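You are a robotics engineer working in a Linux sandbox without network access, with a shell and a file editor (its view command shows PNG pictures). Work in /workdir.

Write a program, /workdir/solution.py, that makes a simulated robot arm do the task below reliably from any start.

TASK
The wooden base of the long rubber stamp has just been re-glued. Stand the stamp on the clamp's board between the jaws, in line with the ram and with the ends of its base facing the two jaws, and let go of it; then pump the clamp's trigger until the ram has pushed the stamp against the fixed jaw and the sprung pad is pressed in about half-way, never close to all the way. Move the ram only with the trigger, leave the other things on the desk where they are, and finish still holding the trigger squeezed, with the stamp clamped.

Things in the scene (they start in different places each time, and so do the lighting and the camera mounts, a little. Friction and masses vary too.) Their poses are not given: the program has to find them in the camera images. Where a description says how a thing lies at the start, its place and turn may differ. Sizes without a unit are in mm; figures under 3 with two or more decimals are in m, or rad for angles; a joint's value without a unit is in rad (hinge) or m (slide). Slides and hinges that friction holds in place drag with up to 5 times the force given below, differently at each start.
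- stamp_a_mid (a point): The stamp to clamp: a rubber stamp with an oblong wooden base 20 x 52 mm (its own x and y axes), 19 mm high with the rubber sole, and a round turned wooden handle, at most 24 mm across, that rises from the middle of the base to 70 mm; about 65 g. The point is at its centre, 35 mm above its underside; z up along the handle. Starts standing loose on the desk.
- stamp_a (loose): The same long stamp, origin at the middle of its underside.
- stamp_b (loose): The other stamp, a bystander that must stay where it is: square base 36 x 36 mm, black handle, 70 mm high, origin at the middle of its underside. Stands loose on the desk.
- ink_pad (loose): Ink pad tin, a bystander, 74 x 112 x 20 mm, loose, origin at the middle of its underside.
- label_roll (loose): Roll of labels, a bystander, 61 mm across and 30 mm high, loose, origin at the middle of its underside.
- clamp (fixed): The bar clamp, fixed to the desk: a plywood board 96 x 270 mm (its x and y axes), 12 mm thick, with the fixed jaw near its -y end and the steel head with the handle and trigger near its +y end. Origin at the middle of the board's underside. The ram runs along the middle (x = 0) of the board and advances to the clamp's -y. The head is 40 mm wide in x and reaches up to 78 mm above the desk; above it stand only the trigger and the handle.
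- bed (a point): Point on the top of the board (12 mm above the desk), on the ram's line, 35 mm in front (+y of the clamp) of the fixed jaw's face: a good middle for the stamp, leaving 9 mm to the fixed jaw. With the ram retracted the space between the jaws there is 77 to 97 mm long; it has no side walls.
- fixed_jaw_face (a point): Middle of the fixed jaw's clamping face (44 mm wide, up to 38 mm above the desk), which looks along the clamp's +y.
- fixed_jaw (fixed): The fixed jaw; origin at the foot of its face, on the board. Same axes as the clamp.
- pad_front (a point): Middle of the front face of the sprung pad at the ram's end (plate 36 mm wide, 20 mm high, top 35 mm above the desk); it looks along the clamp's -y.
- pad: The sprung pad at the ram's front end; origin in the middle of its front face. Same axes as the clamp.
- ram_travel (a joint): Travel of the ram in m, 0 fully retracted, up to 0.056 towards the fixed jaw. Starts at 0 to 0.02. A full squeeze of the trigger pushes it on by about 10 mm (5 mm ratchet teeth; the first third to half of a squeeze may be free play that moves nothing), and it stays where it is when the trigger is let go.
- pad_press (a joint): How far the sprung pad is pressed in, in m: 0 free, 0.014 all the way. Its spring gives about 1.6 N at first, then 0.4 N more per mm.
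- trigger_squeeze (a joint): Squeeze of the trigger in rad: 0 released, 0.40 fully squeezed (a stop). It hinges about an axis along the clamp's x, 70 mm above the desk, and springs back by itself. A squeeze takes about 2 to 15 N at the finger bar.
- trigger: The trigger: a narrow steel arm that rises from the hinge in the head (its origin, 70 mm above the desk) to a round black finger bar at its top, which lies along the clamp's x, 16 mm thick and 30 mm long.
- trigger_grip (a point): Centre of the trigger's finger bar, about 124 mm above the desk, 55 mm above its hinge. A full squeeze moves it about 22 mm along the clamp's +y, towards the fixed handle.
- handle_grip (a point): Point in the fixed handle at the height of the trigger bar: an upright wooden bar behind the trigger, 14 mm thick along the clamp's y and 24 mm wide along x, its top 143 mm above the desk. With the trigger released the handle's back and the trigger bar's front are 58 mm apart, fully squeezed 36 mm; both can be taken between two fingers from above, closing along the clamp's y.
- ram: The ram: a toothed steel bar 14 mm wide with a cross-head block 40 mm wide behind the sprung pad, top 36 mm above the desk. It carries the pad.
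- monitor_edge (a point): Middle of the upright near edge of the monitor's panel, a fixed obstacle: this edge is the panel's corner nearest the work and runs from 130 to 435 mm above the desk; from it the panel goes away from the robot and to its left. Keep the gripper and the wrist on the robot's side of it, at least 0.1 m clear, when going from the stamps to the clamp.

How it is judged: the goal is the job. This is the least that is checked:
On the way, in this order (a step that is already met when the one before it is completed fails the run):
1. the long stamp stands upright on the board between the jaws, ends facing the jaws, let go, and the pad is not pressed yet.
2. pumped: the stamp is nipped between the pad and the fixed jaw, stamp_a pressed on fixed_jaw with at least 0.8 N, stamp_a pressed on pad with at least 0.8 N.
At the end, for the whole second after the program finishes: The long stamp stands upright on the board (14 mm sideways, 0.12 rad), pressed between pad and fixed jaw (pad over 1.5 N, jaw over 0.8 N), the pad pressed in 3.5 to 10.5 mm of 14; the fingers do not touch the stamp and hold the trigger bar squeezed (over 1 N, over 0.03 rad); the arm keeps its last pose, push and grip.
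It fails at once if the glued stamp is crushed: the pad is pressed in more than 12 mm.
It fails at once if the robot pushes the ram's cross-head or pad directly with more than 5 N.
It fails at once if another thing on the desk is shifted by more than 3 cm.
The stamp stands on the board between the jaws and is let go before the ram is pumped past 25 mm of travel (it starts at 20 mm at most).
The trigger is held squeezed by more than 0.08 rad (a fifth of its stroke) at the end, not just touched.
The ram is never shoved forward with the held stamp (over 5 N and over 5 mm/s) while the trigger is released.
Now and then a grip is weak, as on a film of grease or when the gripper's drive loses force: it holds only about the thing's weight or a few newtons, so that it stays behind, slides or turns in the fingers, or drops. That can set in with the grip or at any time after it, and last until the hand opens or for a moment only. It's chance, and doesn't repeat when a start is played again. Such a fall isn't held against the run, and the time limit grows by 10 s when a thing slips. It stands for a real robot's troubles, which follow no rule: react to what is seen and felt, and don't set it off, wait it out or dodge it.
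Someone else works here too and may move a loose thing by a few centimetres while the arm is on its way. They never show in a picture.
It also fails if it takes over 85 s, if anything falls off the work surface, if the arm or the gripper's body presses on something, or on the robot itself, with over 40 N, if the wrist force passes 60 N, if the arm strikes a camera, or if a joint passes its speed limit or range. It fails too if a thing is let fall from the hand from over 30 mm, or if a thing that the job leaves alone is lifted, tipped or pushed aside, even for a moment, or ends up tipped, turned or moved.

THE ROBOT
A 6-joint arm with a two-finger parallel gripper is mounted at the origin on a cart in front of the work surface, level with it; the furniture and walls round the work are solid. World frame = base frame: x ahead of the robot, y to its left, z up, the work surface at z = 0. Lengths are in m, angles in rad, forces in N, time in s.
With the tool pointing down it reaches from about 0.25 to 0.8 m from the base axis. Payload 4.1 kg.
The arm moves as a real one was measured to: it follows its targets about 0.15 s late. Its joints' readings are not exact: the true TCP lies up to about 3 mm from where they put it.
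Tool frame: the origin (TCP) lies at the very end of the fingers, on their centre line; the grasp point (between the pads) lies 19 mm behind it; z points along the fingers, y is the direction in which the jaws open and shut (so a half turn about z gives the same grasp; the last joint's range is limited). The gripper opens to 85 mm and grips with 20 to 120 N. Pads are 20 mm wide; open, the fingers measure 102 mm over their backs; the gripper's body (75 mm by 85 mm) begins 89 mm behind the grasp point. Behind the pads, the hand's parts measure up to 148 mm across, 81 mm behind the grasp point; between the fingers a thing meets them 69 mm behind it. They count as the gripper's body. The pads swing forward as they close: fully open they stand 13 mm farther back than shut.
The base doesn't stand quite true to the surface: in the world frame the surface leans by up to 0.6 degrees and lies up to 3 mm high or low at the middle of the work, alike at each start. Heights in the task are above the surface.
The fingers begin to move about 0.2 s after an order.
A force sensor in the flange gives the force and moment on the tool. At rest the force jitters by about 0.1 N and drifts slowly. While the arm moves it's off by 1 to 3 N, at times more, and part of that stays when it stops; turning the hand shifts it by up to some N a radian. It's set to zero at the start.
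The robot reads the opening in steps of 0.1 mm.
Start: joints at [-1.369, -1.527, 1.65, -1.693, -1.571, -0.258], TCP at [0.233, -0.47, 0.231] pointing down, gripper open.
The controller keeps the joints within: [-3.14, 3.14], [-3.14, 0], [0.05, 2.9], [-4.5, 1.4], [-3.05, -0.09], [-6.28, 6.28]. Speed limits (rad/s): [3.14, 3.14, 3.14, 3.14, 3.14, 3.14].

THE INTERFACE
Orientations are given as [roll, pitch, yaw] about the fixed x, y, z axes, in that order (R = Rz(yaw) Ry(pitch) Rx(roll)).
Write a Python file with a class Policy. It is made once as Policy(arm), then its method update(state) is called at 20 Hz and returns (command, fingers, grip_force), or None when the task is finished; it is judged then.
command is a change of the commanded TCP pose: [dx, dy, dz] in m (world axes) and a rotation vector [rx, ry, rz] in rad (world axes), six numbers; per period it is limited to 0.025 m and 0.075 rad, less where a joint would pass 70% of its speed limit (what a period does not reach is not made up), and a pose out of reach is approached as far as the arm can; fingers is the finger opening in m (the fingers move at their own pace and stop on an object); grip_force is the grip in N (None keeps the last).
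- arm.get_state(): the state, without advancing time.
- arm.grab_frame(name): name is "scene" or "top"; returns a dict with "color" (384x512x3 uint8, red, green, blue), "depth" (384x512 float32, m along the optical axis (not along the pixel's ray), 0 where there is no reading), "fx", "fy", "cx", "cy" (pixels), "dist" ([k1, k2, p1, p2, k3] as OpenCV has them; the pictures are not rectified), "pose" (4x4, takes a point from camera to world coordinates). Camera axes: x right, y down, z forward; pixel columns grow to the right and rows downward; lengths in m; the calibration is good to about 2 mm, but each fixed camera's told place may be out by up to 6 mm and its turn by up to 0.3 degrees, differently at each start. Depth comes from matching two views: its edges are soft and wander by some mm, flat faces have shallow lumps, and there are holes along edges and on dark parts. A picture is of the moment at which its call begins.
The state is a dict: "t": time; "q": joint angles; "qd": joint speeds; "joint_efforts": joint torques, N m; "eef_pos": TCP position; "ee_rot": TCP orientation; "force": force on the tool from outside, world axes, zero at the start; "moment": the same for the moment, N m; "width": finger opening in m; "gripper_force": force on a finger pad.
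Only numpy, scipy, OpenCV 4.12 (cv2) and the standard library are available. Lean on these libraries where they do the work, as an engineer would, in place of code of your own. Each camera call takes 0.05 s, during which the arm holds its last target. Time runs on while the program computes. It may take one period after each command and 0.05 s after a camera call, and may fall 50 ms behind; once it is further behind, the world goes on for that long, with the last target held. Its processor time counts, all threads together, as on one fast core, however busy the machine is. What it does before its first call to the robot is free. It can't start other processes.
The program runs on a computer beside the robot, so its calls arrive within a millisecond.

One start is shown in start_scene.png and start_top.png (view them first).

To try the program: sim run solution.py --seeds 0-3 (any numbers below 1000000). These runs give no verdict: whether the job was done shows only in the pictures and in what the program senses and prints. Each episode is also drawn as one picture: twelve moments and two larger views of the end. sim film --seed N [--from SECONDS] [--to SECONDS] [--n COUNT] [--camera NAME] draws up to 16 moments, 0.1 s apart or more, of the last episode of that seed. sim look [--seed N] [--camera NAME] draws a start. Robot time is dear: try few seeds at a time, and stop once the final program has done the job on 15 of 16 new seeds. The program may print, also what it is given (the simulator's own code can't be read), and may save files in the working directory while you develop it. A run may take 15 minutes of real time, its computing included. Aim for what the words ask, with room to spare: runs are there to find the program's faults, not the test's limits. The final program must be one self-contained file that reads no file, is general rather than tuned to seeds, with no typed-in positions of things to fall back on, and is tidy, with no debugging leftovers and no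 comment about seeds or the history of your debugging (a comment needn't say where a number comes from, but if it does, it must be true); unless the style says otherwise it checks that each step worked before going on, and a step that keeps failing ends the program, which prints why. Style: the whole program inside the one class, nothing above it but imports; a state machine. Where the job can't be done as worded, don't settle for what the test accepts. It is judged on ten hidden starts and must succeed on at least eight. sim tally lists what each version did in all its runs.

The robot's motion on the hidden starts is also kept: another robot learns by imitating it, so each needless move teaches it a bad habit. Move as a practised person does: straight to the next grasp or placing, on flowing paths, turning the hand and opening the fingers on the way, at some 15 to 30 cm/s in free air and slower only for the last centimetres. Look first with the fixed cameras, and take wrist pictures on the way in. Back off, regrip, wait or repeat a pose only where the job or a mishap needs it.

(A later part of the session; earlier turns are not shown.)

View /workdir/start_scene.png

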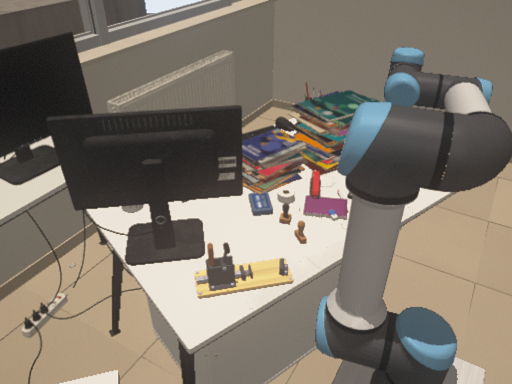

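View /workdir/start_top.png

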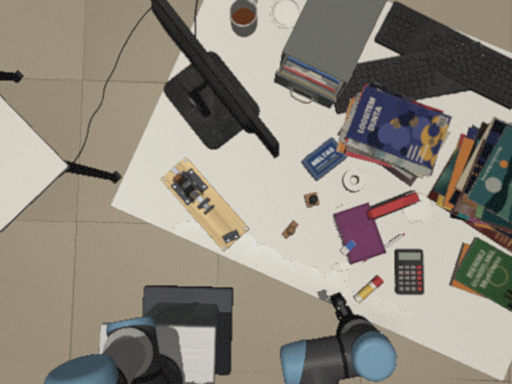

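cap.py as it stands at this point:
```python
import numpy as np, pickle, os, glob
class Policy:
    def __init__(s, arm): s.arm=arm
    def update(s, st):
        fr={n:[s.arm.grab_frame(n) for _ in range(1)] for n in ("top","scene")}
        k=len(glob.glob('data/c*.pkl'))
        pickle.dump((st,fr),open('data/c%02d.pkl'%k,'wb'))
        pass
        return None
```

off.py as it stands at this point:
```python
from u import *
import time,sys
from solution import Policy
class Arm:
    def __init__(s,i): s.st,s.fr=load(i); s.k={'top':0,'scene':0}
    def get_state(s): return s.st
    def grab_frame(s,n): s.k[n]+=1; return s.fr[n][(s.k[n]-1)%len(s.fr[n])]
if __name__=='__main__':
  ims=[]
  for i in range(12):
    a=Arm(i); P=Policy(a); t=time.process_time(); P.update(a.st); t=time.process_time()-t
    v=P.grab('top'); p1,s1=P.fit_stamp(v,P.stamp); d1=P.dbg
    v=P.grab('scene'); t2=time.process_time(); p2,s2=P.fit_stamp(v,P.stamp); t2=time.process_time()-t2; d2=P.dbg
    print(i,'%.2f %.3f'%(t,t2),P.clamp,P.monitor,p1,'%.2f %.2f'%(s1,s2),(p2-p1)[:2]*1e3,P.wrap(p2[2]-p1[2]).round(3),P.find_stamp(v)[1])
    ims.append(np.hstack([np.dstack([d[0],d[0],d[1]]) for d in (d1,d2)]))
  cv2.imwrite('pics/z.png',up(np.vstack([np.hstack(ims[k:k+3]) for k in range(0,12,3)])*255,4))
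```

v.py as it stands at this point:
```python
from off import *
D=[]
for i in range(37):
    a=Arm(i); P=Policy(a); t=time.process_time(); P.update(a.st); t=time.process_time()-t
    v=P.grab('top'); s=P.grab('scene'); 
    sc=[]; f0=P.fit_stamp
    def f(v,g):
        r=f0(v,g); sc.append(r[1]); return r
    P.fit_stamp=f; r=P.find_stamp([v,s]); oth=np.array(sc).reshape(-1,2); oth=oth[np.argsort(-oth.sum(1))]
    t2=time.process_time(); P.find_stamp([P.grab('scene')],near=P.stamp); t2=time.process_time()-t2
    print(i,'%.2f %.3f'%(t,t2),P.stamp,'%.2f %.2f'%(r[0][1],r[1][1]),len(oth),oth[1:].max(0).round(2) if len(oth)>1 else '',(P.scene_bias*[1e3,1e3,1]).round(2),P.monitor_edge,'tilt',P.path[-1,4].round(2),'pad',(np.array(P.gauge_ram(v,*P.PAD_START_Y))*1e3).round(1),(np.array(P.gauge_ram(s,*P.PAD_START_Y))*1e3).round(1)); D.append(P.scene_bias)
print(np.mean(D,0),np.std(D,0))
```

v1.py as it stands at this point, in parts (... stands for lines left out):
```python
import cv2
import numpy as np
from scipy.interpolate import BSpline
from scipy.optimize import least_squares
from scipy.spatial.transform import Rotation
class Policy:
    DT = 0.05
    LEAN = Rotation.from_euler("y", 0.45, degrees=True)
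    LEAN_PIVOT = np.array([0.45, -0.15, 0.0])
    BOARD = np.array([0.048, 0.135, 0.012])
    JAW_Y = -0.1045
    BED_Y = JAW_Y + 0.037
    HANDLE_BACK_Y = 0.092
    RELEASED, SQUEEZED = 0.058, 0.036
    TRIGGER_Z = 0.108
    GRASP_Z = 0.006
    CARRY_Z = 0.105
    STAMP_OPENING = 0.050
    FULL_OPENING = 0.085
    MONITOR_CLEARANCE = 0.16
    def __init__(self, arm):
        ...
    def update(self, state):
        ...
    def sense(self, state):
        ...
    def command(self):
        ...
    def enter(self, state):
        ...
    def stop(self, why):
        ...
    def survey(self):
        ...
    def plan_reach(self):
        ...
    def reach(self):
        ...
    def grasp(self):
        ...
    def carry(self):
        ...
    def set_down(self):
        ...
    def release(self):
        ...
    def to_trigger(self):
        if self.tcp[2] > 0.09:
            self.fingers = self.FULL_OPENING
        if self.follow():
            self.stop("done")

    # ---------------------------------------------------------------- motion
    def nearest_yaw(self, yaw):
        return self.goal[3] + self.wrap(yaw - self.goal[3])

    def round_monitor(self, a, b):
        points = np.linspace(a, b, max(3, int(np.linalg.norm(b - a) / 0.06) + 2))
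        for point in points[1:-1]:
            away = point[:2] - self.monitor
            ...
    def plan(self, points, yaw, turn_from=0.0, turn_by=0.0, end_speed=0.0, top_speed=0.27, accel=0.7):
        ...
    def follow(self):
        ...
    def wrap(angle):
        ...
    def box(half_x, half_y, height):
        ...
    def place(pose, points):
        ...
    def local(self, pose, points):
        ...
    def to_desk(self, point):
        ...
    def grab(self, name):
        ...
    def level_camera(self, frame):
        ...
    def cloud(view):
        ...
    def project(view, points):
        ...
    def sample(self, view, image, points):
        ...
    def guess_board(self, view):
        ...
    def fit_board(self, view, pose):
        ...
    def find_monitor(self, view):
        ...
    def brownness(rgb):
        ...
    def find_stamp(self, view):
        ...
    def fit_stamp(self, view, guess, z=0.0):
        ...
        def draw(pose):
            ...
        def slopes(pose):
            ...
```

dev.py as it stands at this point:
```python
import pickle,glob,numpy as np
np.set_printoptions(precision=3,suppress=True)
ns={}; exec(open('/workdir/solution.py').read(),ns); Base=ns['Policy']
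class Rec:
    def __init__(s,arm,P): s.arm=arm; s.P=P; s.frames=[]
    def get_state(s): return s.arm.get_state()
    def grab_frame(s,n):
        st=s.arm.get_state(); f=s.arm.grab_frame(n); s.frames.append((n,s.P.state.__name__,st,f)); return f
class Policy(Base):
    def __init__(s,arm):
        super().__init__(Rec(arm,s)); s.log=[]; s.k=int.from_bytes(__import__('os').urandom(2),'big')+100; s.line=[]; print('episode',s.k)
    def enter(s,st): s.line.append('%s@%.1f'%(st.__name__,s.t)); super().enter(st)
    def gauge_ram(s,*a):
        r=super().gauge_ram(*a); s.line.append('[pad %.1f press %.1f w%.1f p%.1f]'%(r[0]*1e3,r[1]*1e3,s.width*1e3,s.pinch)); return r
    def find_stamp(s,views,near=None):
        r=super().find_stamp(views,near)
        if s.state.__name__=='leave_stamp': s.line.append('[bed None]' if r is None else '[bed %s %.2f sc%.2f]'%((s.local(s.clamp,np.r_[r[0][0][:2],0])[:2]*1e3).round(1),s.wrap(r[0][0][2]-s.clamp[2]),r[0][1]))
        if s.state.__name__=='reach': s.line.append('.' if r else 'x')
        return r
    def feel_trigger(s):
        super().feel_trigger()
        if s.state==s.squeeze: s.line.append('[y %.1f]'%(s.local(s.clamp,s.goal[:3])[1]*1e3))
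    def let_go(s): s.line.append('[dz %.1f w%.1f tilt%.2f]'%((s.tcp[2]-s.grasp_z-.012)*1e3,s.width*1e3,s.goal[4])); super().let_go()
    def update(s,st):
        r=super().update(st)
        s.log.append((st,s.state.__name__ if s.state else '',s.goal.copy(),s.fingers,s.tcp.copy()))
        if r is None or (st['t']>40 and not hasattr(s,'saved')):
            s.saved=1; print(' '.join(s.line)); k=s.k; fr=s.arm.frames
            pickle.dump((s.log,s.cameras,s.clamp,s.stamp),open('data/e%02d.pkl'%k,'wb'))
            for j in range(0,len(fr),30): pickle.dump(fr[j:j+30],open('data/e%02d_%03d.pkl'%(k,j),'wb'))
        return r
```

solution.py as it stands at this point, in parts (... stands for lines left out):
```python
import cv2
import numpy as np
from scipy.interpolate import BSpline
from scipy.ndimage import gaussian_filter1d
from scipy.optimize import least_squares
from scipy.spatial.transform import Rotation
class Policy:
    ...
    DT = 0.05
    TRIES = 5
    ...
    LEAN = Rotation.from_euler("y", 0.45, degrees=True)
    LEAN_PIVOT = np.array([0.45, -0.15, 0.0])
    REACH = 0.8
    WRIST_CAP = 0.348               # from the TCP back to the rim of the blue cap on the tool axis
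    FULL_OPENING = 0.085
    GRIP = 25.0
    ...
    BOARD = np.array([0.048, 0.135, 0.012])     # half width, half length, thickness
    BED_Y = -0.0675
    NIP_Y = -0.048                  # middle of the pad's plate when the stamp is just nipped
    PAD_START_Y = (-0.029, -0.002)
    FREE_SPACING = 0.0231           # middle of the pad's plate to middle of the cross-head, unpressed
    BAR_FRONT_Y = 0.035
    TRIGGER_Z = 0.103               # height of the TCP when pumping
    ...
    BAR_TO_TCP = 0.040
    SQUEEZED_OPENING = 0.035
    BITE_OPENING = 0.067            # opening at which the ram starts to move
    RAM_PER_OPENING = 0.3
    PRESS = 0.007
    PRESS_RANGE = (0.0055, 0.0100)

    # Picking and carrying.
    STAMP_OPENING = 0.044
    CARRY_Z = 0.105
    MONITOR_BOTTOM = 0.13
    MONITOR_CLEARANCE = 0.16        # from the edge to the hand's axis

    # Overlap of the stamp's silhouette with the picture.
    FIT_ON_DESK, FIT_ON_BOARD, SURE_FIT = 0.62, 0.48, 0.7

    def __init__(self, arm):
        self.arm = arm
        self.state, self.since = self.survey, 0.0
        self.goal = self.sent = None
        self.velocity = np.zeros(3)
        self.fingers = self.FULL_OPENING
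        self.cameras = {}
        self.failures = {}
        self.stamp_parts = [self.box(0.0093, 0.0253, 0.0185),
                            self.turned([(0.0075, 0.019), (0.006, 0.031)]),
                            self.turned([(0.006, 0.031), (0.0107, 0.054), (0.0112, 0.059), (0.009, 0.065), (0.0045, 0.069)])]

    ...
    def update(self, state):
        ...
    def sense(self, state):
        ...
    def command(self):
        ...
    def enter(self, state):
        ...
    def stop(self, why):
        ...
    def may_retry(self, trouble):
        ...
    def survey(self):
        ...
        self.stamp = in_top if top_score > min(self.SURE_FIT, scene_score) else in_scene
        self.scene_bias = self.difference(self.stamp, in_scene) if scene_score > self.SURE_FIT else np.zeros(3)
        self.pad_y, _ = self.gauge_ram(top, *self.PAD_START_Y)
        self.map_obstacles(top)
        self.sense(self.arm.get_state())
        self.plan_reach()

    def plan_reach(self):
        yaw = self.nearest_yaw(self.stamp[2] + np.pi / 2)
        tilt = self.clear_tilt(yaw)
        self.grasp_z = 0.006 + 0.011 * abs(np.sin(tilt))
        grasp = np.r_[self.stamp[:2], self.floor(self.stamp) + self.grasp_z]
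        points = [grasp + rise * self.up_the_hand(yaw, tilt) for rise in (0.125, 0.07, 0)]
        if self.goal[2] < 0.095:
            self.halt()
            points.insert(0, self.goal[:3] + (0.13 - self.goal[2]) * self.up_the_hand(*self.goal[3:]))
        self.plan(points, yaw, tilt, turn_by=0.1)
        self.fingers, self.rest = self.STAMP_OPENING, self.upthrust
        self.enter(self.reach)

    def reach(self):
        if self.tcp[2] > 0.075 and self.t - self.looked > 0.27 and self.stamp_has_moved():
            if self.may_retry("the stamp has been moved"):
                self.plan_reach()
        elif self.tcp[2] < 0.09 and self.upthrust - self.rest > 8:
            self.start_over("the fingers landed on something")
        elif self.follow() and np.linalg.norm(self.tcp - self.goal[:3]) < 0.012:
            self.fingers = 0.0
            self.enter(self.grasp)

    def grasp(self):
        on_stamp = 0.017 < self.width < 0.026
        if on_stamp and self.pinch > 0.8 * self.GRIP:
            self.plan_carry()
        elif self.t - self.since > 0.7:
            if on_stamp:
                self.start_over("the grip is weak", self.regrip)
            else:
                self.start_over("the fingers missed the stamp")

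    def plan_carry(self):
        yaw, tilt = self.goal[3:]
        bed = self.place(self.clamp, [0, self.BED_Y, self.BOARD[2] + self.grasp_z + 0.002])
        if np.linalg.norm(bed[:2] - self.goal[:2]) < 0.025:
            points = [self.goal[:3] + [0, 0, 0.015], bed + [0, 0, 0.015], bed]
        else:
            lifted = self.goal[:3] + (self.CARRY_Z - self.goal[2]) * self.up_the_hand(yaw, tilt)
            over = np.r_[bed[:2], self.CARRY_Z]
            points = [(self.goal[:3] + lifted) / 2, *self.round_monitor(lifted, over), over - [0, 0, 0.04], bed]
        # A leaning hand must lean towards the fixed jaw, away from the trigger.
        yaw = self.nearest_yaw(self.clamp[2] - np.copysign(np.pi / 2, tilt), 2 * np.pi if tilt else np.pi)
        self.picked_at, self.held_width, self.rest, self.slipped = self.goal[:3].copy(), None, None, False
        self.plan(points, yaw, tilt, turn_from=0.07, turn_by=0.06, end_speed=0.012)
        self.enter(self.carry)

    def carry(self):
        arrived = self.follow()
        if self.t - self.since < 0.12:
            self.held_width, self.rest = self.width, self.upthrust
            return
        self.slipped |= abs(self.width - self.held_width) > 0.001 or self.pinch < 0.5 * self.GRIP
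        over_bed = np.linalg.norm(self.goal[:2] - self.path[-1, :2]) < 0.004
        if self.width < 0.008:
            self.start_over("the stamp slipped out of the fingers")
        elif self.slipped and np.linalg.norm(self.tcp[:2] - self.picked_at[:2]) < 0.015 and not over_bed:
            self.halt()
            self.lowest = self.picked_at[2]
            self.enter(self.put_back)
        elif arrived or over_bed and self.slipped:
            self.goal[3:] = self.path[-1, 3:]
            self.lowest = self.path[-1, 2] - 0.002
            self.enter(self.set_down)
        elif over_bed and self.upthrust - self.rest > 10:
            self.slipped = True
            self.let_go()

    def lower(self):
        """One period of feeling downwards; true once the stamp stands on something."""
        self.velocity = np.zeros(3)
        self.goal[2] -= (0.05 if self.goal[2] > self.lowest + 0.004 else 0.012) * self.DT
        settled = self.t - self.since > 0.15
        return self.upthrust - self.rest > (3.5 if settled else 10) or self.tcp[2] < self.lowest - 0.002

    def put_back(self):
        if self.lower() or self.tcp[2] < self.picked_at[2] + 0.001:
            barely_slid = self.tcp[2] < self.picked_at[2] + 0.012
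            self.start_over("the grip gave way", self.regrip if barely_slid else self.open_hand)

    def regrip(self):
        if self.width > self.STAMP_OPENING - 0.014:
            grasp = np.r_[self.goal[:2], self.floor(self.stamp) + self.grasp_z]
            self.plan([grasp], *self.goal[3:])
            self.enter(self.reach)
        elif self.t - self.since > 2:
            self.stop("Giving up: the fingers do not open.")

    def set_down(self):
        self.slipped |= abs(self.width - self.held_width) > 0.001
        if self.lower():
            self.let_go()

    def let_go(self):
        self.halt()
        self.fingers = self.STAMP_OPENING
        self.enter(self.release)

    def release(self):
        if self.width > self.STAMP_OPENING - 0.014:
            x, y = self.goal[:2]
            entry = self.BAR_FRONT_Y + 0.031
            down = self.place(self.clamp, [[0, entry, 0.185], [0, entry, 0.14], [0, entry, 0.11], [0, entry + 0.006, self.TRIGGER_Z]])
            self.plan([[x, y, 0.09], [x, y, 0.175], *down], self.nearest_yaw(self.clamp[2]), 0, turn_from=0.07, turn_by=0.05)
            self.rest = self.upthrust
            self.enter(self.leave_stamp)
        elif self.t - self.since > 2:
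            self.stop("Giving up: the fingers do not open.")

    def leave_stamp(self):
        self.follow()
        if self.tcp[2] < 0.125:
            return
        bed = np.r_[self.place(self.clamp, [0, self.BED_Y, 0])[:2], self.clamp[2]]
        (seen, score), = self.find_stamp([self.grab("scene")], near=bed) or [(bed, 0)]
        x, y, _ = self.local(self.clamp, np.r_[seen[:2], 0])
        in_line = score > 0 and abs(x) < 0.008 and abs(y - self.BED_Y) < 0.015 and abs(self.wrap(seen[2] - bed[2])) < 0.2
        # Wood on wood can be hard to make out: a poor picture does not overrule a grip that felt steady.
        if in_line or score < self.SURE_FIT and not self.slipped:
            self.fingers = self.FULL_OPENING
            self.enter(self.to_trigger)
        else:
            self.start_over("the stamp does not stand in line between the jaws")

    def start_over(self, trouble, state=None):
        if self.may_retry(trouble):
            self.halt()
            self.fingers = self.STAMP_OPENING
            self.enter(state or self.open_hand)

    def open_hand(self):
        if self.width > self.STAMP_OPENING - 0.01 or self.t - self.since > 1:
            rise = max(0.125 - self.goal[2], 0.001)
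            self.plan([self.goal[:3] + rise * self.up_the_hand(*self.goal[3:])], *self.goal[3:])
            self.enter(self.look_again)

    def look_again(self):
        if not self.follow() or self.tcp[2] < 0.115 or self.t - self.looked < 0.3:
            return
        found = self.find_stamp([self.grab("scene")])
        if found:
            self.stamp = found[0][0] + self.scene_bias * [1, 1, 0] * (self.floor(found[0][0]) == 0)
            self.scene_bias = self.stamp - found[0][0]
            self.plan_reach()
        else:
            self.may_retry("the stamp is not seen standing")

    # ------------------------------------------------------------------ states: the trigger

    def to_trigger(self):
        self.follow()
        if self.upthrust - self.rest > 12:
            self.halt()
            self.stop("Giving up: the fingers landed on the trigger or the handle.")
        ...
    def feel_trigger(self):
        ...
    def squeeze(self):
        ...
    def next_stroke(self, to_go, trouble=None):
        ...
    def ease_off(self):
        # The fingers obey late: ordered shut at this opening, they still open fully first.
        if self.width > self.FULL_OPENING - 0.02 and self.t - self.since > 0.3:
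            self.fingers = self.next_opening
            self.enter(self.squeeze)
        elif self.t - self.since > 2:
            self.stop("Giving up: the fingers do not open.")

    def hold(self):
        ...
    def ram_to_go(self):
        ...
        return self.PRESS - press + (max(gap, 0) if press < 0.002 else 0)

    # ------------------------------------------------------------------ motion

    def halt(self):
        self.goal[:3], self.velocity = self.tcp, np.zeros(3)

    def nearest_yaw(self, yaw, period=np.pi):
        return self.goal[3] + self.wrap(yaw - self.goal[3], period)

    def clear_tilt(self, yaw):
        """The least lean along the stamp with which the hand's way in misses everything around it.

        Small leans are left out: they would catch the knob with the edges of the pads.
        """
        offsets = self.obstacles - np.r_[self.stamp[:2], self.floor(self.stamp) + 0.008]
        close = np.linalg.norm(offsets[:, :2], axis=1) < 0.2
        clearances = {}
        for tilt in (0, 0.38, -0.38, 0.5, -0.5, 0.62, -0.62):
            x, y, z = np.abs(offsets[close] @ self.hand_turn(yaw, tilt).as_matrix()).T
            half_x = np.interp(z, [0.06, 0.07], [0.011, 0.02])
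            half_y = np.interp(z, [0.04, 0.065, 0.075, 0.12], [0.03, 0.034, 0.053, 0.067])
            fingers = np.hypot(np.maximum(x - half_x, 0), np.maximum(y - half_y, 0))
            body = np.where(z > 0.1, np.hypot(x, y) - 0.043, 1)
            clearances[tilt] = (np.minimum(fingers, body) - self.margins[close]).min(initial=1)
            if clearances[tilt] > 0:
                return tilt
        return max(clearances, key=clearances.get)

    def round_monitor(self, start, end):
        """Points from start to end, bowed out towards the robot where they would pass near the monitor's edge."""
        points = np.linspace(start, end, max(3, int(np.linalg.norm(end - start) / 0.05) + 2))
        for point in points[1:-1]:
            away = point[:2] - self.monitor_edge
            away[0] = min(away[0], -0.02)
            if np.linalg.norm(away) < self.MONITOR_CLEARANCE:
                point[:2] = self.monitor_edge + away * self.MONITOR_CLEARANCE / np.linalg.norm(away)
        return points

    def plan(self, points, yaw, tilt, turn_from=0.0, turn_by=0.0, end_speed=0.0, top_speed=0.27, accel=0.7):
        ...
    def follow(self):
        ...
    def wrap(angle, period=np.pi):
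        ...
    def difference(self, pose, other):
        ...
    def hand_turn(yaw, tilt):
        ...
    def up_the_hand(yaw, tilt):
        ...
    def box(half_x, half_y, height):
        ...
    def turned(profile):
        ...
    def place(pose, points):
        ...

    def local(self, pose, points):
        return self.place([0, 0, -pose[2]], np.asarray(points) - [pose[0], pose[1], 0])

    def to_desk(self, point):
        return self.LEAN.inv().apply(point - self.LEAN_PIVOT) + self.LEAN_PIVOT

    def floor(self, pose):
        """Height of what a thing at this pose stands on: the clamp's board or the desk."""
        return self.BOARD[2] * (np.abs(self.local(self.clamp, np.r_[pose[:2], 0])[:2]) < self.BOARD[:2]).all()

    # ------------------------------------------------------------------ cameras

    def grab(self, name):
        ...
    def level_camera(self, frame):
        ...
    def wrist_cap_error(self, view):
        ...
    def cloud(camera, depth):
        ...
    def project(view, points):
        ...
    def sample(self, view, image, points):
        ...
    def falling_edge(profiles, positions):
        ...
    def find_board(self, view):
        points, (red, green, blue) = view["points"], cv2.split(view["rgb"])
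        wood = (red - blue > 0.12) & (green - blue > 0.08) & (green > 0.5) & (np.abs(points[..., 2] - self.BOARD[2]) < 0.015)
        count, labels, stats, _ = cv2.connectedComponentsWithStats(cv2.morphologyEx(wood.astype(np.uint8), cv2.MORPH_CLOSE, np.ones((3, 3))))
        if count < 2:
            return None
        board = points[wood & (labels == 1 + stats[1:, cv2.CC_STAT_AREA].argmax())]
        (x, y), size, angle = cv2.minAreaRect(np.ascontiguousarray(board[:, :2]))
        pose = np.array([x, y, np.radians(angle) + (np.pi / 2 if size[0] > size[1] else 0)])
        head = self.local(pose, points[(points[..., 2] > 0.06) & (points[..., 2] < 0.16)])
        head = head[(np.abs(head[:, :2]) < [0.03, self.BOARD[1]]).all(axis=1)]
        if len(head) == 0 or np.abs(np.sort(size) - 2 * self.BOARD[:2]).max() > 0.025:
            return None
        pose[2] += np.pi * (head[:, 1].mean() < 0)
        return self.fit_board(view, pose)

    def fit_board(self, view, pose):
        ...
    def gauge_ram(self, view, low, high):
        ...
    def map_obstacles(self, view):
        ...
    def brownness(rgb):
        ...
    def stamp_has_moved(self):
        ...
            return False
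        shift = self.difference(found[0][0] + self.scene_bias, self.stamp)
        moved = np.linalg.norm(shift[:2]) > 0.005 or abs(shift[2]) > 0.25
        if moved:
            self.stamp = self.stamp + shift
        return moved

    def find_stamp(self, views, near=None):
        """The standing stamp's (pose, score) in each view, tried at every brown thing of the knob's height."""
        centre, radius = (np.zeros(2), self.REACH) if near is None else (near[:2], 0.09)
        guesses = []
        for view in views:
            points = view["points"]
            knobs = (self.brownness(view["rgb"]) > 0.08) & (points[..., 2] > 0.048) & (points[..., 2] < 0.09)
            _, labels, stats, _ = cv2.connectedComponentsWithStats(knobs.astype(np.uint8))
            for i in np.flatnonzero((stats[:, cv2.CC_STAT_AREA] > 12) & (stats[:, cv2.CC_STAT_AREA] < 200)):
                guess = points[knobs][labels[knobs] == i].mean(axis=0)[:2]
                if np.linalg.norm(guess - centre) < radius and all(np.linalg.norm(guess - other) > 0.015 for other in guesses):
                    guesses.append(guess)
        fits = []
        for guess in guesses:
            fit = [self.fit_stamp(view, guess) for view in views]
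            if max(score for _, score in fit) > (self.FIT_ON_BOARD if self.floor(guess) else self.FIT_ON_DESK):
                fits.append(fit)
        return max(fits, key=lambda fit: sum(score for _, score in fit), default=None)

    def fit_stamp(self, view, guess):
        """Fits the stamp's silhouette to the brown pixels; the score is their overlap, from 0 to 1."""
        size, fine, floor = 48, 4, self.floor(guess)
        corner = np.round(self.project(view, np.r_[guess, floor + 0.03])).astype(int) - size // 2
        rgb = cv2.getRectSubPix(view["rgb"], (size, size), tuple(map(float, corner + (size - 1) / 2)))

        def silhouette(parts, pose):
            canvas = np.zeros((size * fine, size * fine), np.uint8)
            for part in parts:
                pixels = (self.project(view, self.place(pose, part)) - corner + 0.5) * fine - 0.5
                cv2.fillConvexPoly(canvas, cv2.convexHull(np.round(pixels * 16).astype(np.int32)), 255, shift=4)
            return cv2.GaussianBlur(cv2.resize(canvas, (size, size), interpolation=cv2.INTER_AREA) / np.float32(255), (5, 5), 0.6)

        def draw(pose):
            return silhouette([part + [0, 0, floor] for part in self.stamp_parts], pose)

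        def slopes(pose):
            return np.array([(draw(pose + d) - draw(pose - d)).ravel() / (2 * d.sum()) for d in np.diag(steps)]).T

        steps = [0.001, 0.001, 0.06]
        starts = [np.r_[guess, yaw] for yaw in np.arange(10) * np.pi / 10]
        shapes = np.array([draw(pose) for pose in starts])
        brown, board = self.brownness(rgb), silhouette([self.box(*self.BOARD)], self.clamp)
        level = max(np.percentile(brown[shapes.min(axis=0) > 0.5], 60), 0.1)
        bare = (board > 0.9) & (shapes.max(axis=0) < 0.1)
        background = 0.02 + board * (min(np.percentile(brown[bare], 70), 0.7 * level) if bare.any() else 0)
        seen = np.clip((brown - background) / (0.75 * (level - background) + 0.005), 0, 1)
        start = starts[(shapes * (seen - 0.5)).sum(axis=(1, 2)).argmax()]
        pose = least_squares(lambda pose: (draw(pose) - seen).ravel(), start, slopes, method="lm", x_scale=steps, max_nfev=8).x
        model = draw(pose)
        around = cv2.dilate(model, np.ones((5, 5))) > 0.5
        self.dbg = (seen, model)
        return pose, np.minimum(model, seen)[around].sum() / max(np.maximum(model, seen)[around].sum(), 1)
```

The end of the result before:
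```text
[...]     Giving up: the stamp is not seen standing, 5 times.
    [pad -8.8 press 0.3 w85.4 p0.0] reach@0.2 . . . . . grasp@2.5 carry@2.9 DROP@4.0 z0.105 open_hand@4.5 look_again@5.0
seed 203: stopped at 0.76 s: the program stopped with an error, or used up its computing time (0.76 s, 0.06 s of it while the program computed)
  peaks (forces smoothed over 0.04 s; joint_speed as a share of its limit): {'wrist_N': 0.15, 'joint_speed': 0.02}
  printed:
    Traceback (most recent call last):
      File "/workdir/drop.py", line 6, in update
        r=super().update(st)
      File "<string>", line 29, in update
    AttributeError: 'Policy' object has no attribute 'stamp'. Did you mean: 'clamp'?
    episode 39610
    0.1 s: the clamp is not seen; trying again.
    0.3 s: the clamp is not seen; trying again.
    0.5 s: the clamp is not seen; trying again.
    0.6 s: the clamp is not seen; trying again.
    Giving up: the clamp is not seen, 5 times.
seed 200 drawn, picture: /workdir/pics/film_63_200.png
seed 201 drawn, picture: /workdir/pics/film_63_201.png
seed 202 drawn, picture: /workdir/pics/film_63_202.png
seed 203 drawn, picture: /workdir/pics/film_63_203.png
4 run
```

```bash
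cd /workdir; sim run cap.py --seeds 203 >/dev/null; sim film --seed 201 --from 4.2 --to 5.9 --n 12; cat > v3.py <<'E'
from off import *
a=Arm(37); P=Policy(a); P.sense(a.st); v=P.grab('top'); pts=v['points']; r,g,b=cv2.split(v['rgb'])
wood=(r-b>.12)&(g-b>.08)&(g>.5)&(np.abs(pts[...,2]-.012)<.015)
print(v['white'])
cv2.imwrite('pics/h.png',up(np.hstack([a.fr['top'][0]['color'][...,::-1],np.dstack([wood]*3).astype(np.uint8)*255]),1.6))
im=[cv2.imread('pics/film_63_%d.png'%k)[675:,600:] for k in (200,201,202)]
cv2.imwrite('pics/z.png',np.hstack([up(i[130:380,180:420],2.4,cv2.INTER_CUBIC) for i in im]))
E
python3 v3.py
```

View /workdir/pics/h.png

View /workdir/pics/z.png

```text
picture: /workdir/pics/part_1_201.png
[219. 215. 205.]
```

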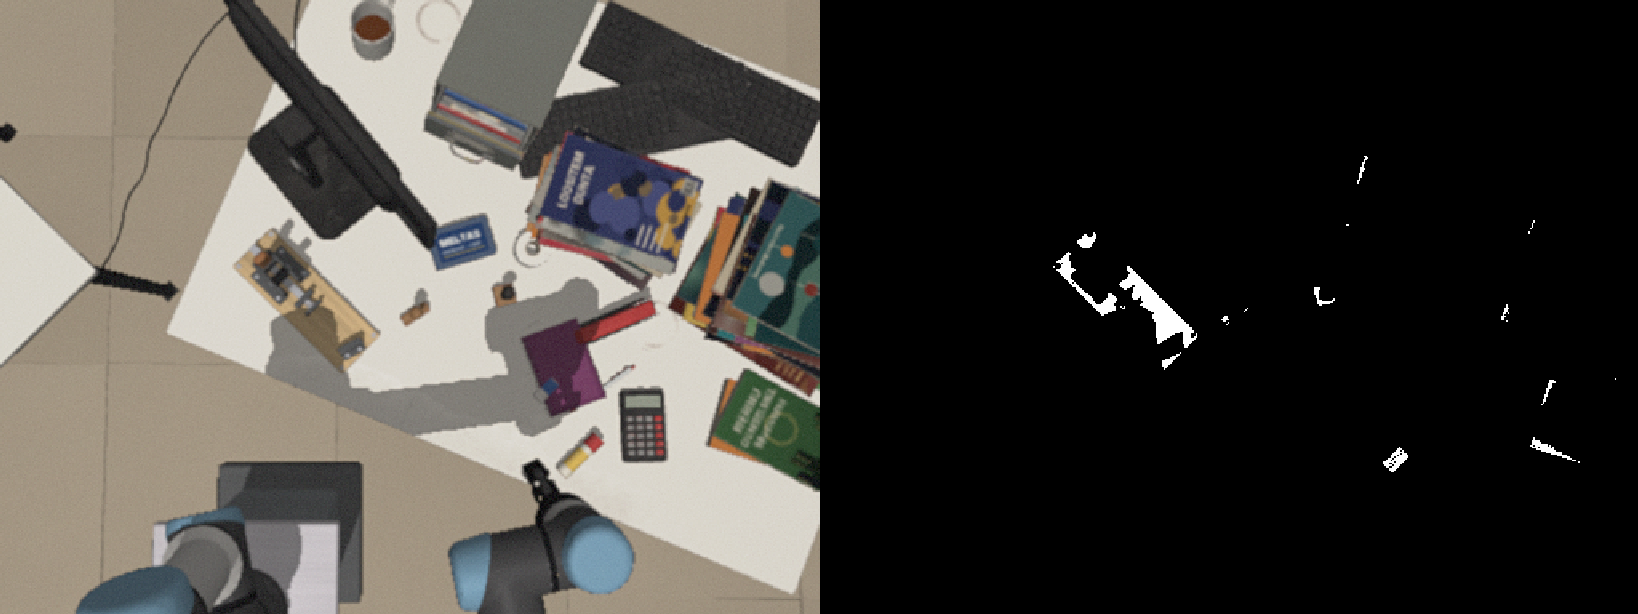

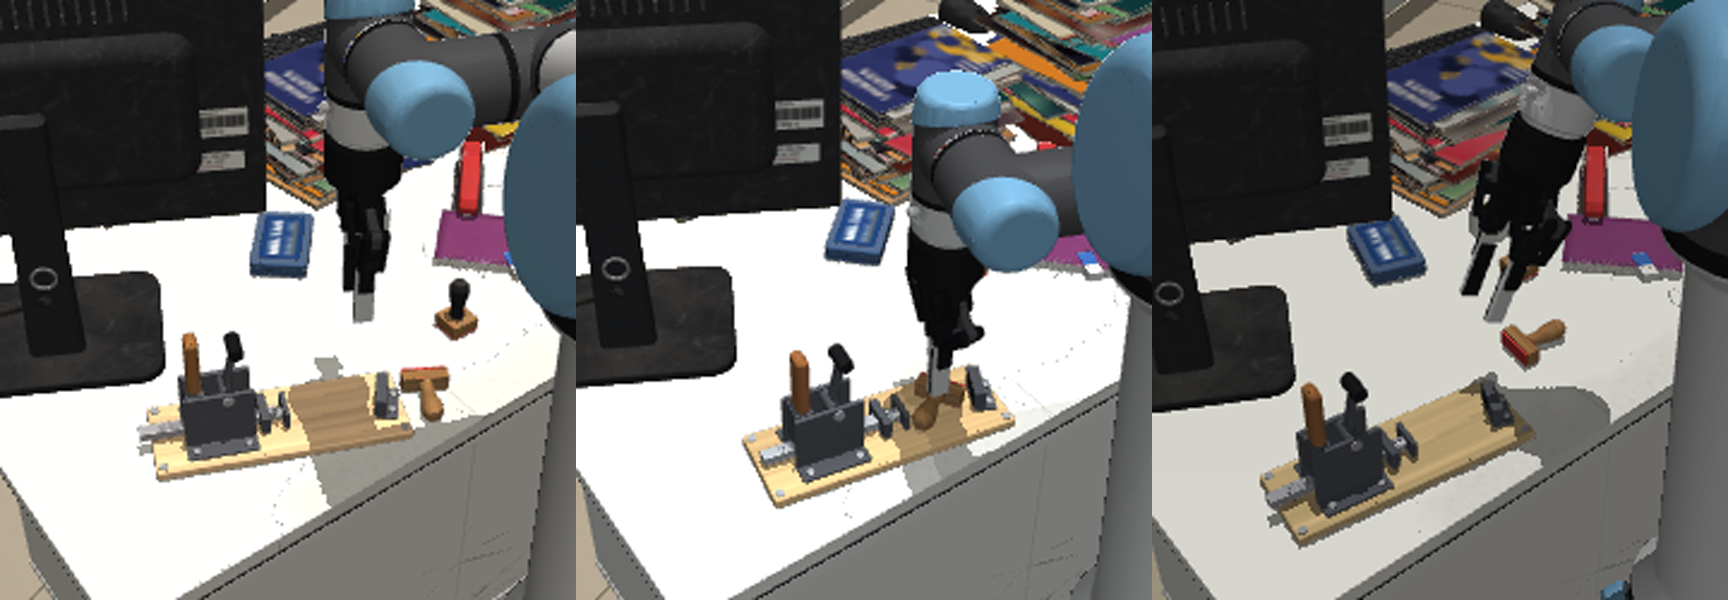

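```bash
cd /workdir; python3 - <<'E'
s=open('solution.py').read()
def rep(a,b):
    global s
    assert s.count(a)==1,a
    s=s.replace(a,b)
def between(a,b,new):
    global s
    i=s.index(a); j=s.index(b,i); s=s[:i]+new+s[j:]
rep("wood = (red - blue > 0.12) & (green - blue > 0.08) & (green > 0.5) & (np.abs","wood = (blue < 0.86 * red) & (blue < 0.9 * green) & (green > 0.25) & (np.abs")
rep("cv2.MORPH_CLOSE, np.ones((3, 3))","cv2.MORPH_CLOSE, np.ones((5, 5))")
between("        self.stamp_parts = [","\n    # -----","""        self.lying = False
        self.standing_parts = [
            self.box(0.0093, 0.0253, 0.0185),
            self.turned([(0.0075, 0.019), (0.006, 0.031)]),
            self.turned([(0.006, 0.031), (0.0107, 0.054), (0.0112, 0.059), (0.009, 0.065), (0.0045, 0.069)])]
        # A toppled stamp lies on a long side, with its origin under its middle and its knob towards its +x.
        self.lying_parts = [part[:, ::-1] + [-self.STAMP_MIDDLE, 0, 0.011] for part in self.standing_parts]
""")
rep("    STAMP_OPENING = 0.044\n","    STAMP_MIDDLE, KNOB_Z, KNOB_RADIUS = 0.030, 0.058, 0.012\n    STAMP_OPENING = 0.044\n")
rep("    CARRY_Z = 0.105\n","    CARRY_LIFT = 0.10               # clears the other stamp\n")
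between("    def plan_reach(self):","    def reach(self):","""    def plan_reach(self):
        if not (self.choose_lying_grasp() if self.lying else self.choose_standing_grasp()):
            self.stop("Giving up: there is no room for the hand at the stamp.")
            return
        start, up = self.goal[:3], self.up_the_hand(*self.pick[3:])
        points = [self.pick[:3] + rise * up for rise in (0.125, 0.07, 0)]
        if start[2] < 0.095:
            self.halt()
            points.insert(0, start + (0.13 - start[2]) * self.up_the_hand(*self.goal[3:]))
        elif (start[1] - self.monitor_edge[1]) * (points[0][1] - self.monitor_edge[1]) < 0 and start[1] > self.monitor_edge[1]:
            points[:1] = self.round_monitor(start, points[0])[1:]
        self.plan(points, *self.pick[3:], turn_by=0.1)
        self.fingers, self.rest = self.STAMP_OPENING, self.upthrust
        self.enter(self.reach)

    def choose_standing_grasp(self):
        \"\"\"Across the stamp, fingertips beside its base, leaning no more than it takes to miss the surroundings.

        Small leans are left out: they would catch the knob with the edges of the pads.
        \"\"\"
        yaw = self.nearest_yaw(self.stamp[2] + np.pi / 2)
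        options = [np.r_[self.stamp[:2], self.floor(self.stamp) + 0.006 + 0.011 * abs(np.sin(tilt)), yaw, tilt]
                   for tilt in (0, 0.38, -0.38, 0.5, -0.5, 0.62, -0.62)]
        self.pick = max(options, key=lambda pose: min(self.room(pose), 0))
        height, tilt = self.pick[2] - self.floor(self.stamp), self.pick[4]
        # A leaning hand must lean towards the fixed jaw, away from the trigger.
        yaw += self.wrap(self.clamp[2] - np.copysign(np.pi / 2, tilt) - yaw, 2 * np.pi if tilt else np.pi)
        self.put = np.r_[self.place(self.clamp, [0, self.BED_Y, self.BOARD[2] + height]), yaw, tilt]
        self.put_slack = 0.002
        return self.room(self.pick) > -0.015

    def choose_lying_grasp(self):
        \"\"\"By the knob, leaning away from the base: a quarter turn of the hand then stands the stamp up.\"\"\"
        yaw = self.nearest_yaw(self.stamp[2])
        side = np.sign(np.cos(yaw - self.stamp[2]))

        def holding(knob, yaw, tilt):
            return np.r_[knob + self.hand_turn(yaw, tilt).apply([-0.005 * side, 0, 0.006]), yaw, tilt]

        knob = self.place(self.stamp, [self.KNOB_Z - self.STAMP_MIDDLE, 0, self.floor(self.stamp) + self.KNOB_RADIUS])
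        self.pick = holding(knob, yaw, 0.75 * side)
        # At the clamp the hand leans out over the side of the board that faces the robot.
        yaw += self.wrap(self.clamp[2] + np.pi * (side < 0) - yaw, 2 * np.pi)
        knob = self.place(self.clamp, [0, self.BED_Y, self.BOARD[2] + self.KNOB_Z])
        self.put = holding(knob, yaw, (0.75 - np.pi / 2) * side)
        self.put_slack = 0.005
        return self.room(self.pick) > -0.006

""")
rep("if self.tcp[2] > 0.075 and self.t - self.looked > 0.27 and self.stamp_has_moved():","if not self.lying and self.tcp[2] > 0.075 and self.t - self.looked > 0.27 and self.stamp_has_moved():")
rep("on_stamp = 0.017 < self.width","on_stamp = 0.016 < self.width")
between("    def plan_carry(self):","    def let_go(self):","""    def plan_carry(self):
        start, end = self.pick[:3], self.put[:3] + [0, 0, self.put_slack]
        if np.linalg.norm((end - start)[:2]) < 0.025 and not self.lying:
            points = [start + [0, 0, 0.015], end + [0, 0, 0.015], end]
        else:
            over = self.put[:3] + [0, 0, self.CARRY_LIFT - self.BOARD[2]]
            lifted = start + (over[2] - start[2]) * self.up_the_hand(*self.pick[3:]) * [not self.lying, not self.lying, 1]
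            points = [(start + lifted) / 2, *self.round_monitor(lifted, over), over - [0, 0, 0.04], end]
        self.plan(points, *self.put[3:], turn_from=0.07, turn_by=0.06, end_speed=0.012)
        self.slipped = False
        self.enter(self.carry)

    def carry(self):
        arrived = self.follow()
        if self.t - self.since < 0.12:
            self.held_width, self.rest = self.width, self.upthrust
            return
        if not self.still_held():
            return
        over_bed = np.linalg.norm(self.goal[:2] - self.put[:2]) < 0.004 and self.velocity[2] <= 0
        if self.slipped and np.linalg.norm(self.tcp[:2] - self.pick[:2]) < 0.015 and self.velocity[2] > 0:
            self.halt()
            self.enter(self.put_back)
        elif arrived or over_bed and self.slipped:
            self.goal[[0, 1, 3, 4]] = self.put[[0, 1, 3, 4]]
            self.enter(self.set_down)
        elif over_bed and self.upthrust - self.rest > 10:
            self.slipped = True
            self.let_go()

    def still_held(self):
        \"\"\"Notes any slip or weakening of the grip, and starts over if the stamp is gone.\"\"\"
        self.slipped |= abs(self.width - self.held_width) > 0.001 or self.pinch < 0.5 * self.GRIP
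        if self.width < 0.009:
            self.start_over("the stamp slipped out of the fingers")
        return self.width >= 0.009

    def lower(self, height):
        \"\"\"One period of feeling down towards a height; true once the stamp stands on something.\"\"\"
        self.velocity = np.zeros(3)
        self.goal[2] -= (0.035 if self.goal[2] > height + 0.004 else 0.012) * self.DT
        return self.upthrust - self.rest > (3.5 if self.t - self.since > 0.15 else 10)

    def put_back(self):
        if self.still_held() and (self.lower(self.pick[2]) or self.tcp[2] < self.pick[2] + 0.001):
            barely_slid = self.tcp[2] < self.pick[2] + 0.012
            self.start_over("the grip gave way", self.regrip if barely_slid else self.open_hand)

    def regrip(self):
        if self.has_opened():
            self.plan([self.pick[:3]], *self.pick[3:])
            self.enter(self.reach)

    def set_down(self):
        if self.still_held() and (self.lower(self.put[2]) or self.tcp[2] < self.put[2] - self.put_slack):
            self.let_go()

    def has_opened(self):
        if self.t - self.since > 2:
            self.stop("Giving up: the fingers do not open.")
        return self.state is not None and self.width > self.fingers - 0.014

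""")
between("    def release(self):","        bed = np.r_[self.place","""    def release(self):
        if self.has_opened():
            entry = self.BAR_FRONT_Y + 0.031
            up = [self.goal[:3] + [0, 0, 0.07], np.r_[self.goal[:2], max(0.175, self.goal[2] + 0.1)]]
            down = self.place(self.clamp, [[0, entry, 0.185], [0, entry, 0.14], [0, entry, 0.11], [0, entry + 0.006, self.TRIGGER_Z]])
            self.plan([*up, *down], self.nearest_yaw(self.clamp[2]), 0, turn_from=0.07, turn_by=0.05)
            self.rest = self.upthrust
            self.enter(self.leave_stamp)

    def leave_stamp(self):
        self.follow()
        if self.tcp[2] < 0.125 or abs(self.goal[4]) > 0.45:
            return
""")
between("    def open_hand(self):","    # ------------------------------------------------------------------ states: the trigger","""    def open_hand(self):
        if self.has_opened():
            rise = max(0.14 - self.goal[2], 0.001)
            self.plan([self.goal[:3] + rise * self.up_the_hand(*self.goal[3:])], self.goal[3], 0, turn_from=0.07)
            self.enter(self.look_again)

    def look_again(self):
        if not self.follow() or self.tcp[2] < 0.13 or self.t - self.looked < 0.3:
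            return
        view = self.grab("scene")
        found = [(*fit[0], lying) for lying in (False, True) if (fit := self.find_stamp([view], lying=lying))]
        if found:
            self.stamp, _, self.lying = max(found, key=lambda fit: fit[1])
            self.scene_bias = np.zeros(3)
            self.plan_reach()
        else:
            self.may_retry("the stamp is not seen")

""")
rep("""        if self.width > self.FULL_OPENING - 0.02 and self.t - self.since > 0.3:
            self.fingers = self.next_opening
            self.enter(self.squeeze)
        elif self.t - self.since > 2:
            self.stop("Giving up: the fingers do not open.")
""","""        if self.t - self.since > 0.3 and self.has_opened(within=0.02):
            self.fingers = self.next_opening
            self.enter(self.squeeze)
""")
rep("def has_opened(self):","def has_opened(self, within=0.014):")
rep("self.width > self.fingers - 0.014","self.width > self.fingers - within")
rep("    def nearest_yaw(self, yaw, period=np.pi):\n        return self.goal[3] + self.wrap(yaw - self.goal[3], period)","    def nearest_yaw(self, yaw):\n        return self.goal[3] + self.wrap(yaw - self.goal[3])")
between("    def clear_tilt(self, yaw):","    def round_monitor","""    def room(self, pose):
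        \"\"\"Room to spare, beyond the obstacles' margins, as the hand comes in along its axis to a pose.\"\"\"
        x, y, z = ((self.obstacles - pose[:3]) @ self.hand_turn(*pose[3:]).as_matrix() * [1, 1, -1]).T
        half_x = np.interp(z, [0.06, 0.07], [0.011, 0.02])
        half_y = np.interp(z, [0.04, 0.065, 0.075, 0.12], [0.03, 0.034, 0.053, 0.067])
        fingers = np.linalg.norm(np.maximum([np.abs(x) - half_x, np.abs(y) - half_y, -z], 0), axis=0)
        body = np.where(z > 0.1, np.hypot(x, y) - 0.043, 1)
        return (np.minimum(fingers, body) - self.margins).min()

""")
between("    def find_stamp(self, views, near=None):","        fits = []","""    def find_stamp(self, views, near=None, lying=False):
        \"\"\"The stamp's (pose, score) in each view, or None. Tried at every brown patch of a fitting height and size.\"\"\"
        centre, radius = (np.zeros(2), self.REACH) if near is None else (near[:2], 0.09)
        guesses = []
        for view in views:
            brown = self.brownness(view["rgb"]) > 0.08
            points, patches = view["points"][brown], np.zeros(brown.shape, np.uint8)
            height = points[:, 2] - self.floor(points)
            patches[brown] = (height > 0.011) & (height < 0.035) if lying else (height > 0.046) & (height < 0.085)
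            _, labels, stats, _ = cv2.connectedComponentsWithStats(patches)
            smallest, largest = (60, 700) if lying else (12, 200)
            for i in np.flatnonzero((stats[:, cv2.CC_STAT_AREA] > smallest) & (stats[:, cv2.CC_STAT_AREA] < largest)):
                guess = points[labels[brown] == i].mean(axis=0)[:2]
                if np.linalg.norm(guess - centre) < radius and all(np.linalg.norm(guess - other) > 0.015 for other in guesses):
                    guesses.append(guess)
""")
rep("self.fit_stamp(view, guess) for view","self.fit_stamp(view, guess, lying) for view")
rep("def fit_stamp(self, view, guess):","def fit_stamp(self, view, guess, lying=False):")
rep("np.r_[guess, floor + 0.03]","np.r_[guess, floor + (0.01 if lying else 0.03)]")
rep("""            return silhouette([part + [0, 0, floor] for part in self.stamp_parts], pose)""","""            return silhouette([part + [0, 0, floor] for part in (self.lying_parts if lying else self.standing_parts)], pose)""")
rep("for yaw in np.arange(10) * np.pi / 10]","for yaw in np.arange(20 if lying else 10) * np.pi / 10]")
rep("brown[shapes.min(axis=0) > 0.5], 60)","brown[shapes.mean(axis=0) > 0.6], 60)")
between("    def floor(self, pose):","    # -----","""    def floor(self, places):
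        \"\"\"Height of what things at these places (x, y, ...) rest on: the clamp's board or the desk.\"\"\"
        flat = np.insert(places[..., :2], 2, 0, axis=-1)
        return self.BOARD[2] * (np.abs(self.local(self.clamp, flat)[..., :2]) < self.BOARD[:2]).all(axis=-1)

""")
rep("(start[1] - self.monitor_edge[1]) * (points[0][1] - self.monitor_edge[1]) < 0 and start[1] > self.monitor_edge[1]:","start[1] > self.monitor_edge[1] > points[0][1]:")
open('solution.py','w').write(s)
d=open('dev.py').read()
d=d.replace("def find_stamp(s,views,near=None):\n        r=super().find_stamp(views,near)","def find_stamp(s,views,near=None,lying=False):\n        r=super().find_stamp(views,near,lying)\n        if s.state.__name__=='look_again': s.line.append('[%s %s]'%(lying,r))")
d=d.replace("(s.tcp[2]-s.grasp_z-.012)","(s.tcp[2]-s.put[2])").replace("s.clamp,s.stamp),open","s.clamp,getattr(s,'stamp',None)),open")
open('dev.py','w').write(d)
E
sed -i 's/range(37)/range(38)/; s/def f(v,g):/def f(v,g,l):/; s/r=f0(v,g)/r=f0(v,g,l)/' v.py; OMP_NUM_THREADS=1 python3 v.py | cut -c1-150 | awk '{print}' | tail -40
cat > v3.py <<'E'
from off import *
for k in (26704,23259):
    log,cams,clamp,stamp,fr=ep(k); P=Policy(None); P.clamp=clamp
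    n,sn,st,f=fr[-1]; v=dict(cams[n],rgb=f['color']/cams[n]['white'],points=P.cloud(cams[n],f['depth']))
    t=time.process_time(); print(P.find_stamp([v]),P.find_stamp([v],lying=True),time.process_time()-t)
E
python3 v3.py
```

```text
0 0.30 0.031 [ 0.5429 -0.3964 -0.11  ] 0.85 0.89 3 [0.47 0.52] [ 0.43  1.33 -0.04] [ 0.6047 -0.2994] tilt 0.0 pad [-16.6   0.1] [-17.    0.1]
1 0.29 0.029 [ 0.4553 -0.3586  1.0696] 0.89 0.88 3 [0.47 0.49] [-1.36  1.49  0.06] [ 0.6036 -0.3015] tilt 0.0 pad [-10.8   0.1] [-11.4   0.1]
2 0.28 0.026 [ 0.4758 -0.3796  1.3064] 0.85 0.84 2 [0.42 0.24] [ 0.48 -2.07  0.07] [ 0.604  -0.2969] tilt 0.0 pad [-19.6   0.3] [-20.2   0.1]
3 0.28 0.030 [ 0.5252 -0.3731  0.6048] 0.85 0.86 2 [0.48 0.29] [-0.48 -0.64  0.02] [ 0.5996 -0.2955] tilt 0.0 pad [-15.6   0.7] [-16.    0.7]
4 0.28 0.034 [ 0.4648 -0.2685  0.6005] 0.89 0.86 2 [0.55 0.32] [-2.11  3.4  -0.  ] [ 0.6013 -0.2985] tilt 0.0 pad [-22.    1.1] [-22.8   0.1]
5 0.28 0.027 [ 0.5204 -0.4249  0.8482] 0.89 0.83 2 [0.45 0.32] [-0.42  3.    0.08] [ 0.6049 -0.2967] tilt 0.0 pad [-5.2  0.5] [-7.8  0.3]
6 0.27 0.030 [ 0.4366 -0.4404  1.9198] 0.87 0.84 2 [0.39 0.17] [-0.55 -0.15  0.  ] [ 0.5979 -0.2954] tilt 0.0 pad [-18.6   0.3] [-18.4   0.5]
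7 0.28 0.029 [ 0.354  -0.3426  0.8926] 0.86 0.88 2 [0.38 0.26] [ 0.96 -0.24  0.08] [ 0.5938 -0.2971] tilt 0.0 pad [-20.6   0.3] [-22.    0.3]
8 0.30 0.029 [ 0.3952 -0.4023  0.876 ] 0.86 0.86 3 [0.52 0.5 ] [-0.48  2.01  0.06] [ 0.6015 -0.3009] tilt 0.0 pad [-7.2 -0.1] [-7.6  2.7]
9 0.29 0.030 [ 0.4701 -0.3461  0.7915] 0.90 0.91 3 [0.43 0.58] [0.64 1.8  0.02] [ 0.6013 -0.303 ] tilt 0.0 pad [-12.2   1.1] [-15.   -0.3]
10 0.31 0.031 [ 0.4996 -0.4063  2.3007] 0.88 0.82 3 [0.48 0.5 ] [-0.11 -0.64 -0.03] [ 0.6078 -0.2956] tilt 0.0 pad [-6.  -0.1] [-6.8  5.7]
11 0.31 0.028 [ 0.4305 -0.3426  0.043 ] 0.89 0.88 3 [0.48 0.42] [-0.89  1.13 -0.01] [ 0.5996 -0.2982] tilt 0.0 pad [-23.6   0.7] [-24.2   0.3]
12 0.30 0.024 [ 0.591  -0.3485  2.5411] 0.88 0.85 3 [0.45 0.54] [ 0.23  0.12 -0.08] [ 0.6011 -0.2903] tilt 0.38 pad [-13.6   0.7] [-13.8   1.3]
13 0.30 0.029 [ 0.5844 -0.4116  1.2977] 0.86 0.86 3 [0.43 0.44] [0.06 1.02 0.13] [ 0.5957 -0.2998] tilt 0.0 pad [-22.8   0.3] [-23.8   0.3]
14 0.28 0.030 [ 0.5182 -0.3473  1.9066] 0.89 0.86 2 [0.42 0.3 ] [ 1.79  0.05 -0.04] [ 0.6056 -0.2996] tilt 0.0 pad [-13.4   0.3] [-14.4   0.3]
15 0.27 0.033 [ 0.5302 -0.3838  2.968 ] 0.87 0.85 2 [0.47 0.27] [-0.18  3.58 -0.07] [ 0.5995 -0.2982] tilt 0.0 pad [-22.4   0.9] [-24.2  -0.1]
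16 0.26 0.034 [ 0.3893 -0.2994  0.0347] 0.88 0.90 2 [0.41 0.27] [0.83 2.   0.01] [ 0.604  -0.2986] tilt 0.0 pad [-14.4   0.5] [-15.    0.3]
17 0.30 0.032 [ 0.5812 -0.3893  1.4989] 0.87 0.85 3 [0.47 0.46] [ 1.37 -0.49  0.11] [ 0.5964 -0.2987] tilt 0.0 pad [-5.6  0.5] [-6.2 -1.7]
18 0.28 0.033 [ 0.5009 -0.3176 -0.0458] 0.88 0.91 2 [0.32 0.22] [-0.31  1.82 -0.03] [ 0.6005 -0.294 ] tilt 0.0 pad [-20.2   0.3] [-20.6   0.3]
19 0.29 0.030 [ 0.5198 -0.3648  1.0727] 0.87 0.80 2 [0.41 0.31] [0.22 2.74 0.07] [ 0.6048 -0.2938] tilt 0.0 pad [-11.   -0.1] [-11.6   0.3]
20 0.26 0.028 [ 0.3421 -0.4081  1.2164] 0.85 0.87 2 [0.44 0.32] [0.96 0.84 0.07] [ 0.6023 -0.2976] tilt 0.0 pad [-17.6   1.3] [-19.8   0.1]
21 0.31 0.028 [ 0.5126 -0.4212 -0.0112] 0.85 0.84 3 [0.42 0.45] [ 0.26  1.42 -0.08] [ 0.6029 -0.2951] tilt 0.0 pad [-23.2   0.5] [-25.4  -0.1]
22 0.29 0.029 [ 0.5374 -0.4796  0.6401] 0.86 0.85 3 [0.5  0.49] [-0.7   3.16  0.03] [ 0.6    -0.3015] tilt 0.0 pad [-6.   0.7] [-7.2  0.1]
23 0.27 0.031 [ 0.513  -0.2835  0.4666] 0.88 0.90 2 [0.47 0.36] [-2.19  1.08  0.02] [ 0.6028 -0.3009] tilt 0.0 pad [-19.2   0.5] [-19.2   0.7]
24 0.30 0.029 [ 0.5402 -0.3527  2.6824] 0.88 0.84 3 [0.46 0.47] [-0.8   0.24 -0.13] [ 0.5982 -0.2907] tilt 0.0 pad [-20.2   0.5] [-19.2   0.5]
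25 0.26 0.035 [ 0.454  -0.4049  0.88  ] 0.89 0.87 2 [0.41 0.3 ] [ 1.72  0.23 -0.  ] [ 0.6013 -0.2945] tilt 0.0 pad [-7.8 -0.3] [-8.4  0.5]
26 0.27 0.030 [ 0.4285 -0.4236  2.9616] 0.87 0.86 2 [0.42 0.27] [ 1.94  2.47 -0.05] [ 0.6064 -0.292 ] tilt 0.0 pad [-10.6   0.1] [-12.   -0.1]
27 0.28 0.030 [ 0.5565 -0.4142  2.9537] 0.88 0.84 2 [0.4  0.28] [0. 0. 0.] [ 0.5968 -0.2961] tilt 0.0 pad [-16.    0.1] [-15.2  -0.7]
28 0.28 0.029 [ 0.4355 -0.329   1.7159] 0.88 0.84 2 [0.43 0.29] [0.56 1.11 0.  ] [ 0.5982 -0.2988] tilt 0.0 pad [-12.4   0.1] [-14.4  -0.7]
29 0.26 0.025 [ 0.6056 -0.3185  1.2193] 0.84 0.85 2 [0.45 0.33] [1.3  2.03 0.1 ] [ 0.5986 -0.293 ] tilt -0.62 pad [-16.    0.3] [-16.2   0.3]
30 0.26 0.034 [ 0.3896 -0.3588  2.1335] 0.86 0.88 2 [0.41 0.2 ] [ 1.78  1.1  -0.02] [ 0.6065 -0.2953] tilt 0.0 pad [-5.2  0.7] [-6.6  0.5]
31 0.32 0.029 [ 0.5658 -0.41    0.9899] 0.84 0.85 3 [0.48 0.57] [ 0.07 -0.41  0.08] [ 0.6021 -0.3006] tilt 0.0 pad [-24.8   0.1] [-24.6   0.1]
32 0.27 0.034 [ 0.3968 -0.3678  0.4239] 0.88 0.84 2 [0.47 0.18] [0.04 3.82 0.03] [ 0.6061 -0.2901] tilt 0.0 pad [-21.2   0.7] [-22.8   0.3]
33 0.30 0.031 [ 0.5074 -0.3177  1.3011] 0.88 0.87 2 [0.47 0.31] [0.26 3.68 0.08] [ 0.6009 -0.2974] tilt 0.0 pad [-7.8  0.9] [-9.6  0.9]
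34 0.28 0.035 [ 0.4272 -0.4326  0.8275] 0.83 0.87 2 [0.34 0.21] [0.88 2.26 0.06] [ 0.6011 -0.2995] tilt 0.0 pad [-21.6   0.3] [-21.6   1.5]
35 0.32 0.030 [ 0.5498 -0.4585  0.9794] 0.89 0.86 2 [0.41 0.3 ] [-1.29 -0.35  0.02] [ 0.5975 -0.2999] tilt 0.0 pad [-15.    0.3] [-16.2  -0.1]
36 0.31 0.031 [ 0.4875 -0.37    0.0412] 0.91 0.89 2 [0.34 0.29] [-2.38  0.79 -0.01] [ 0.6024 -0.3017] tilt 0.0 pad [-9.4  0.1] [-9.2  0.3]
37 0.30 0.032 [ 0.5142 -0.2911  0.5732] 0.88 0.89 2 [0.41 0.41] [0.12 2.42 0.01] [ 0.6016 -0.2919] tilt 0.0 pad [-18.4   0.9] [-20.2   0.3]
[0.0001 0.0012 0.0152] [0.0011 0.0014 0.0579]
None [(array([ 0.3723, -0.2623,  2.2165]), np.float32(0.84779257))] 0.10594921299999993
None [(array([ 0.4381, -0.3299,  4.2078]), np.float32(0.7319413))] 0.056215252999999965
```

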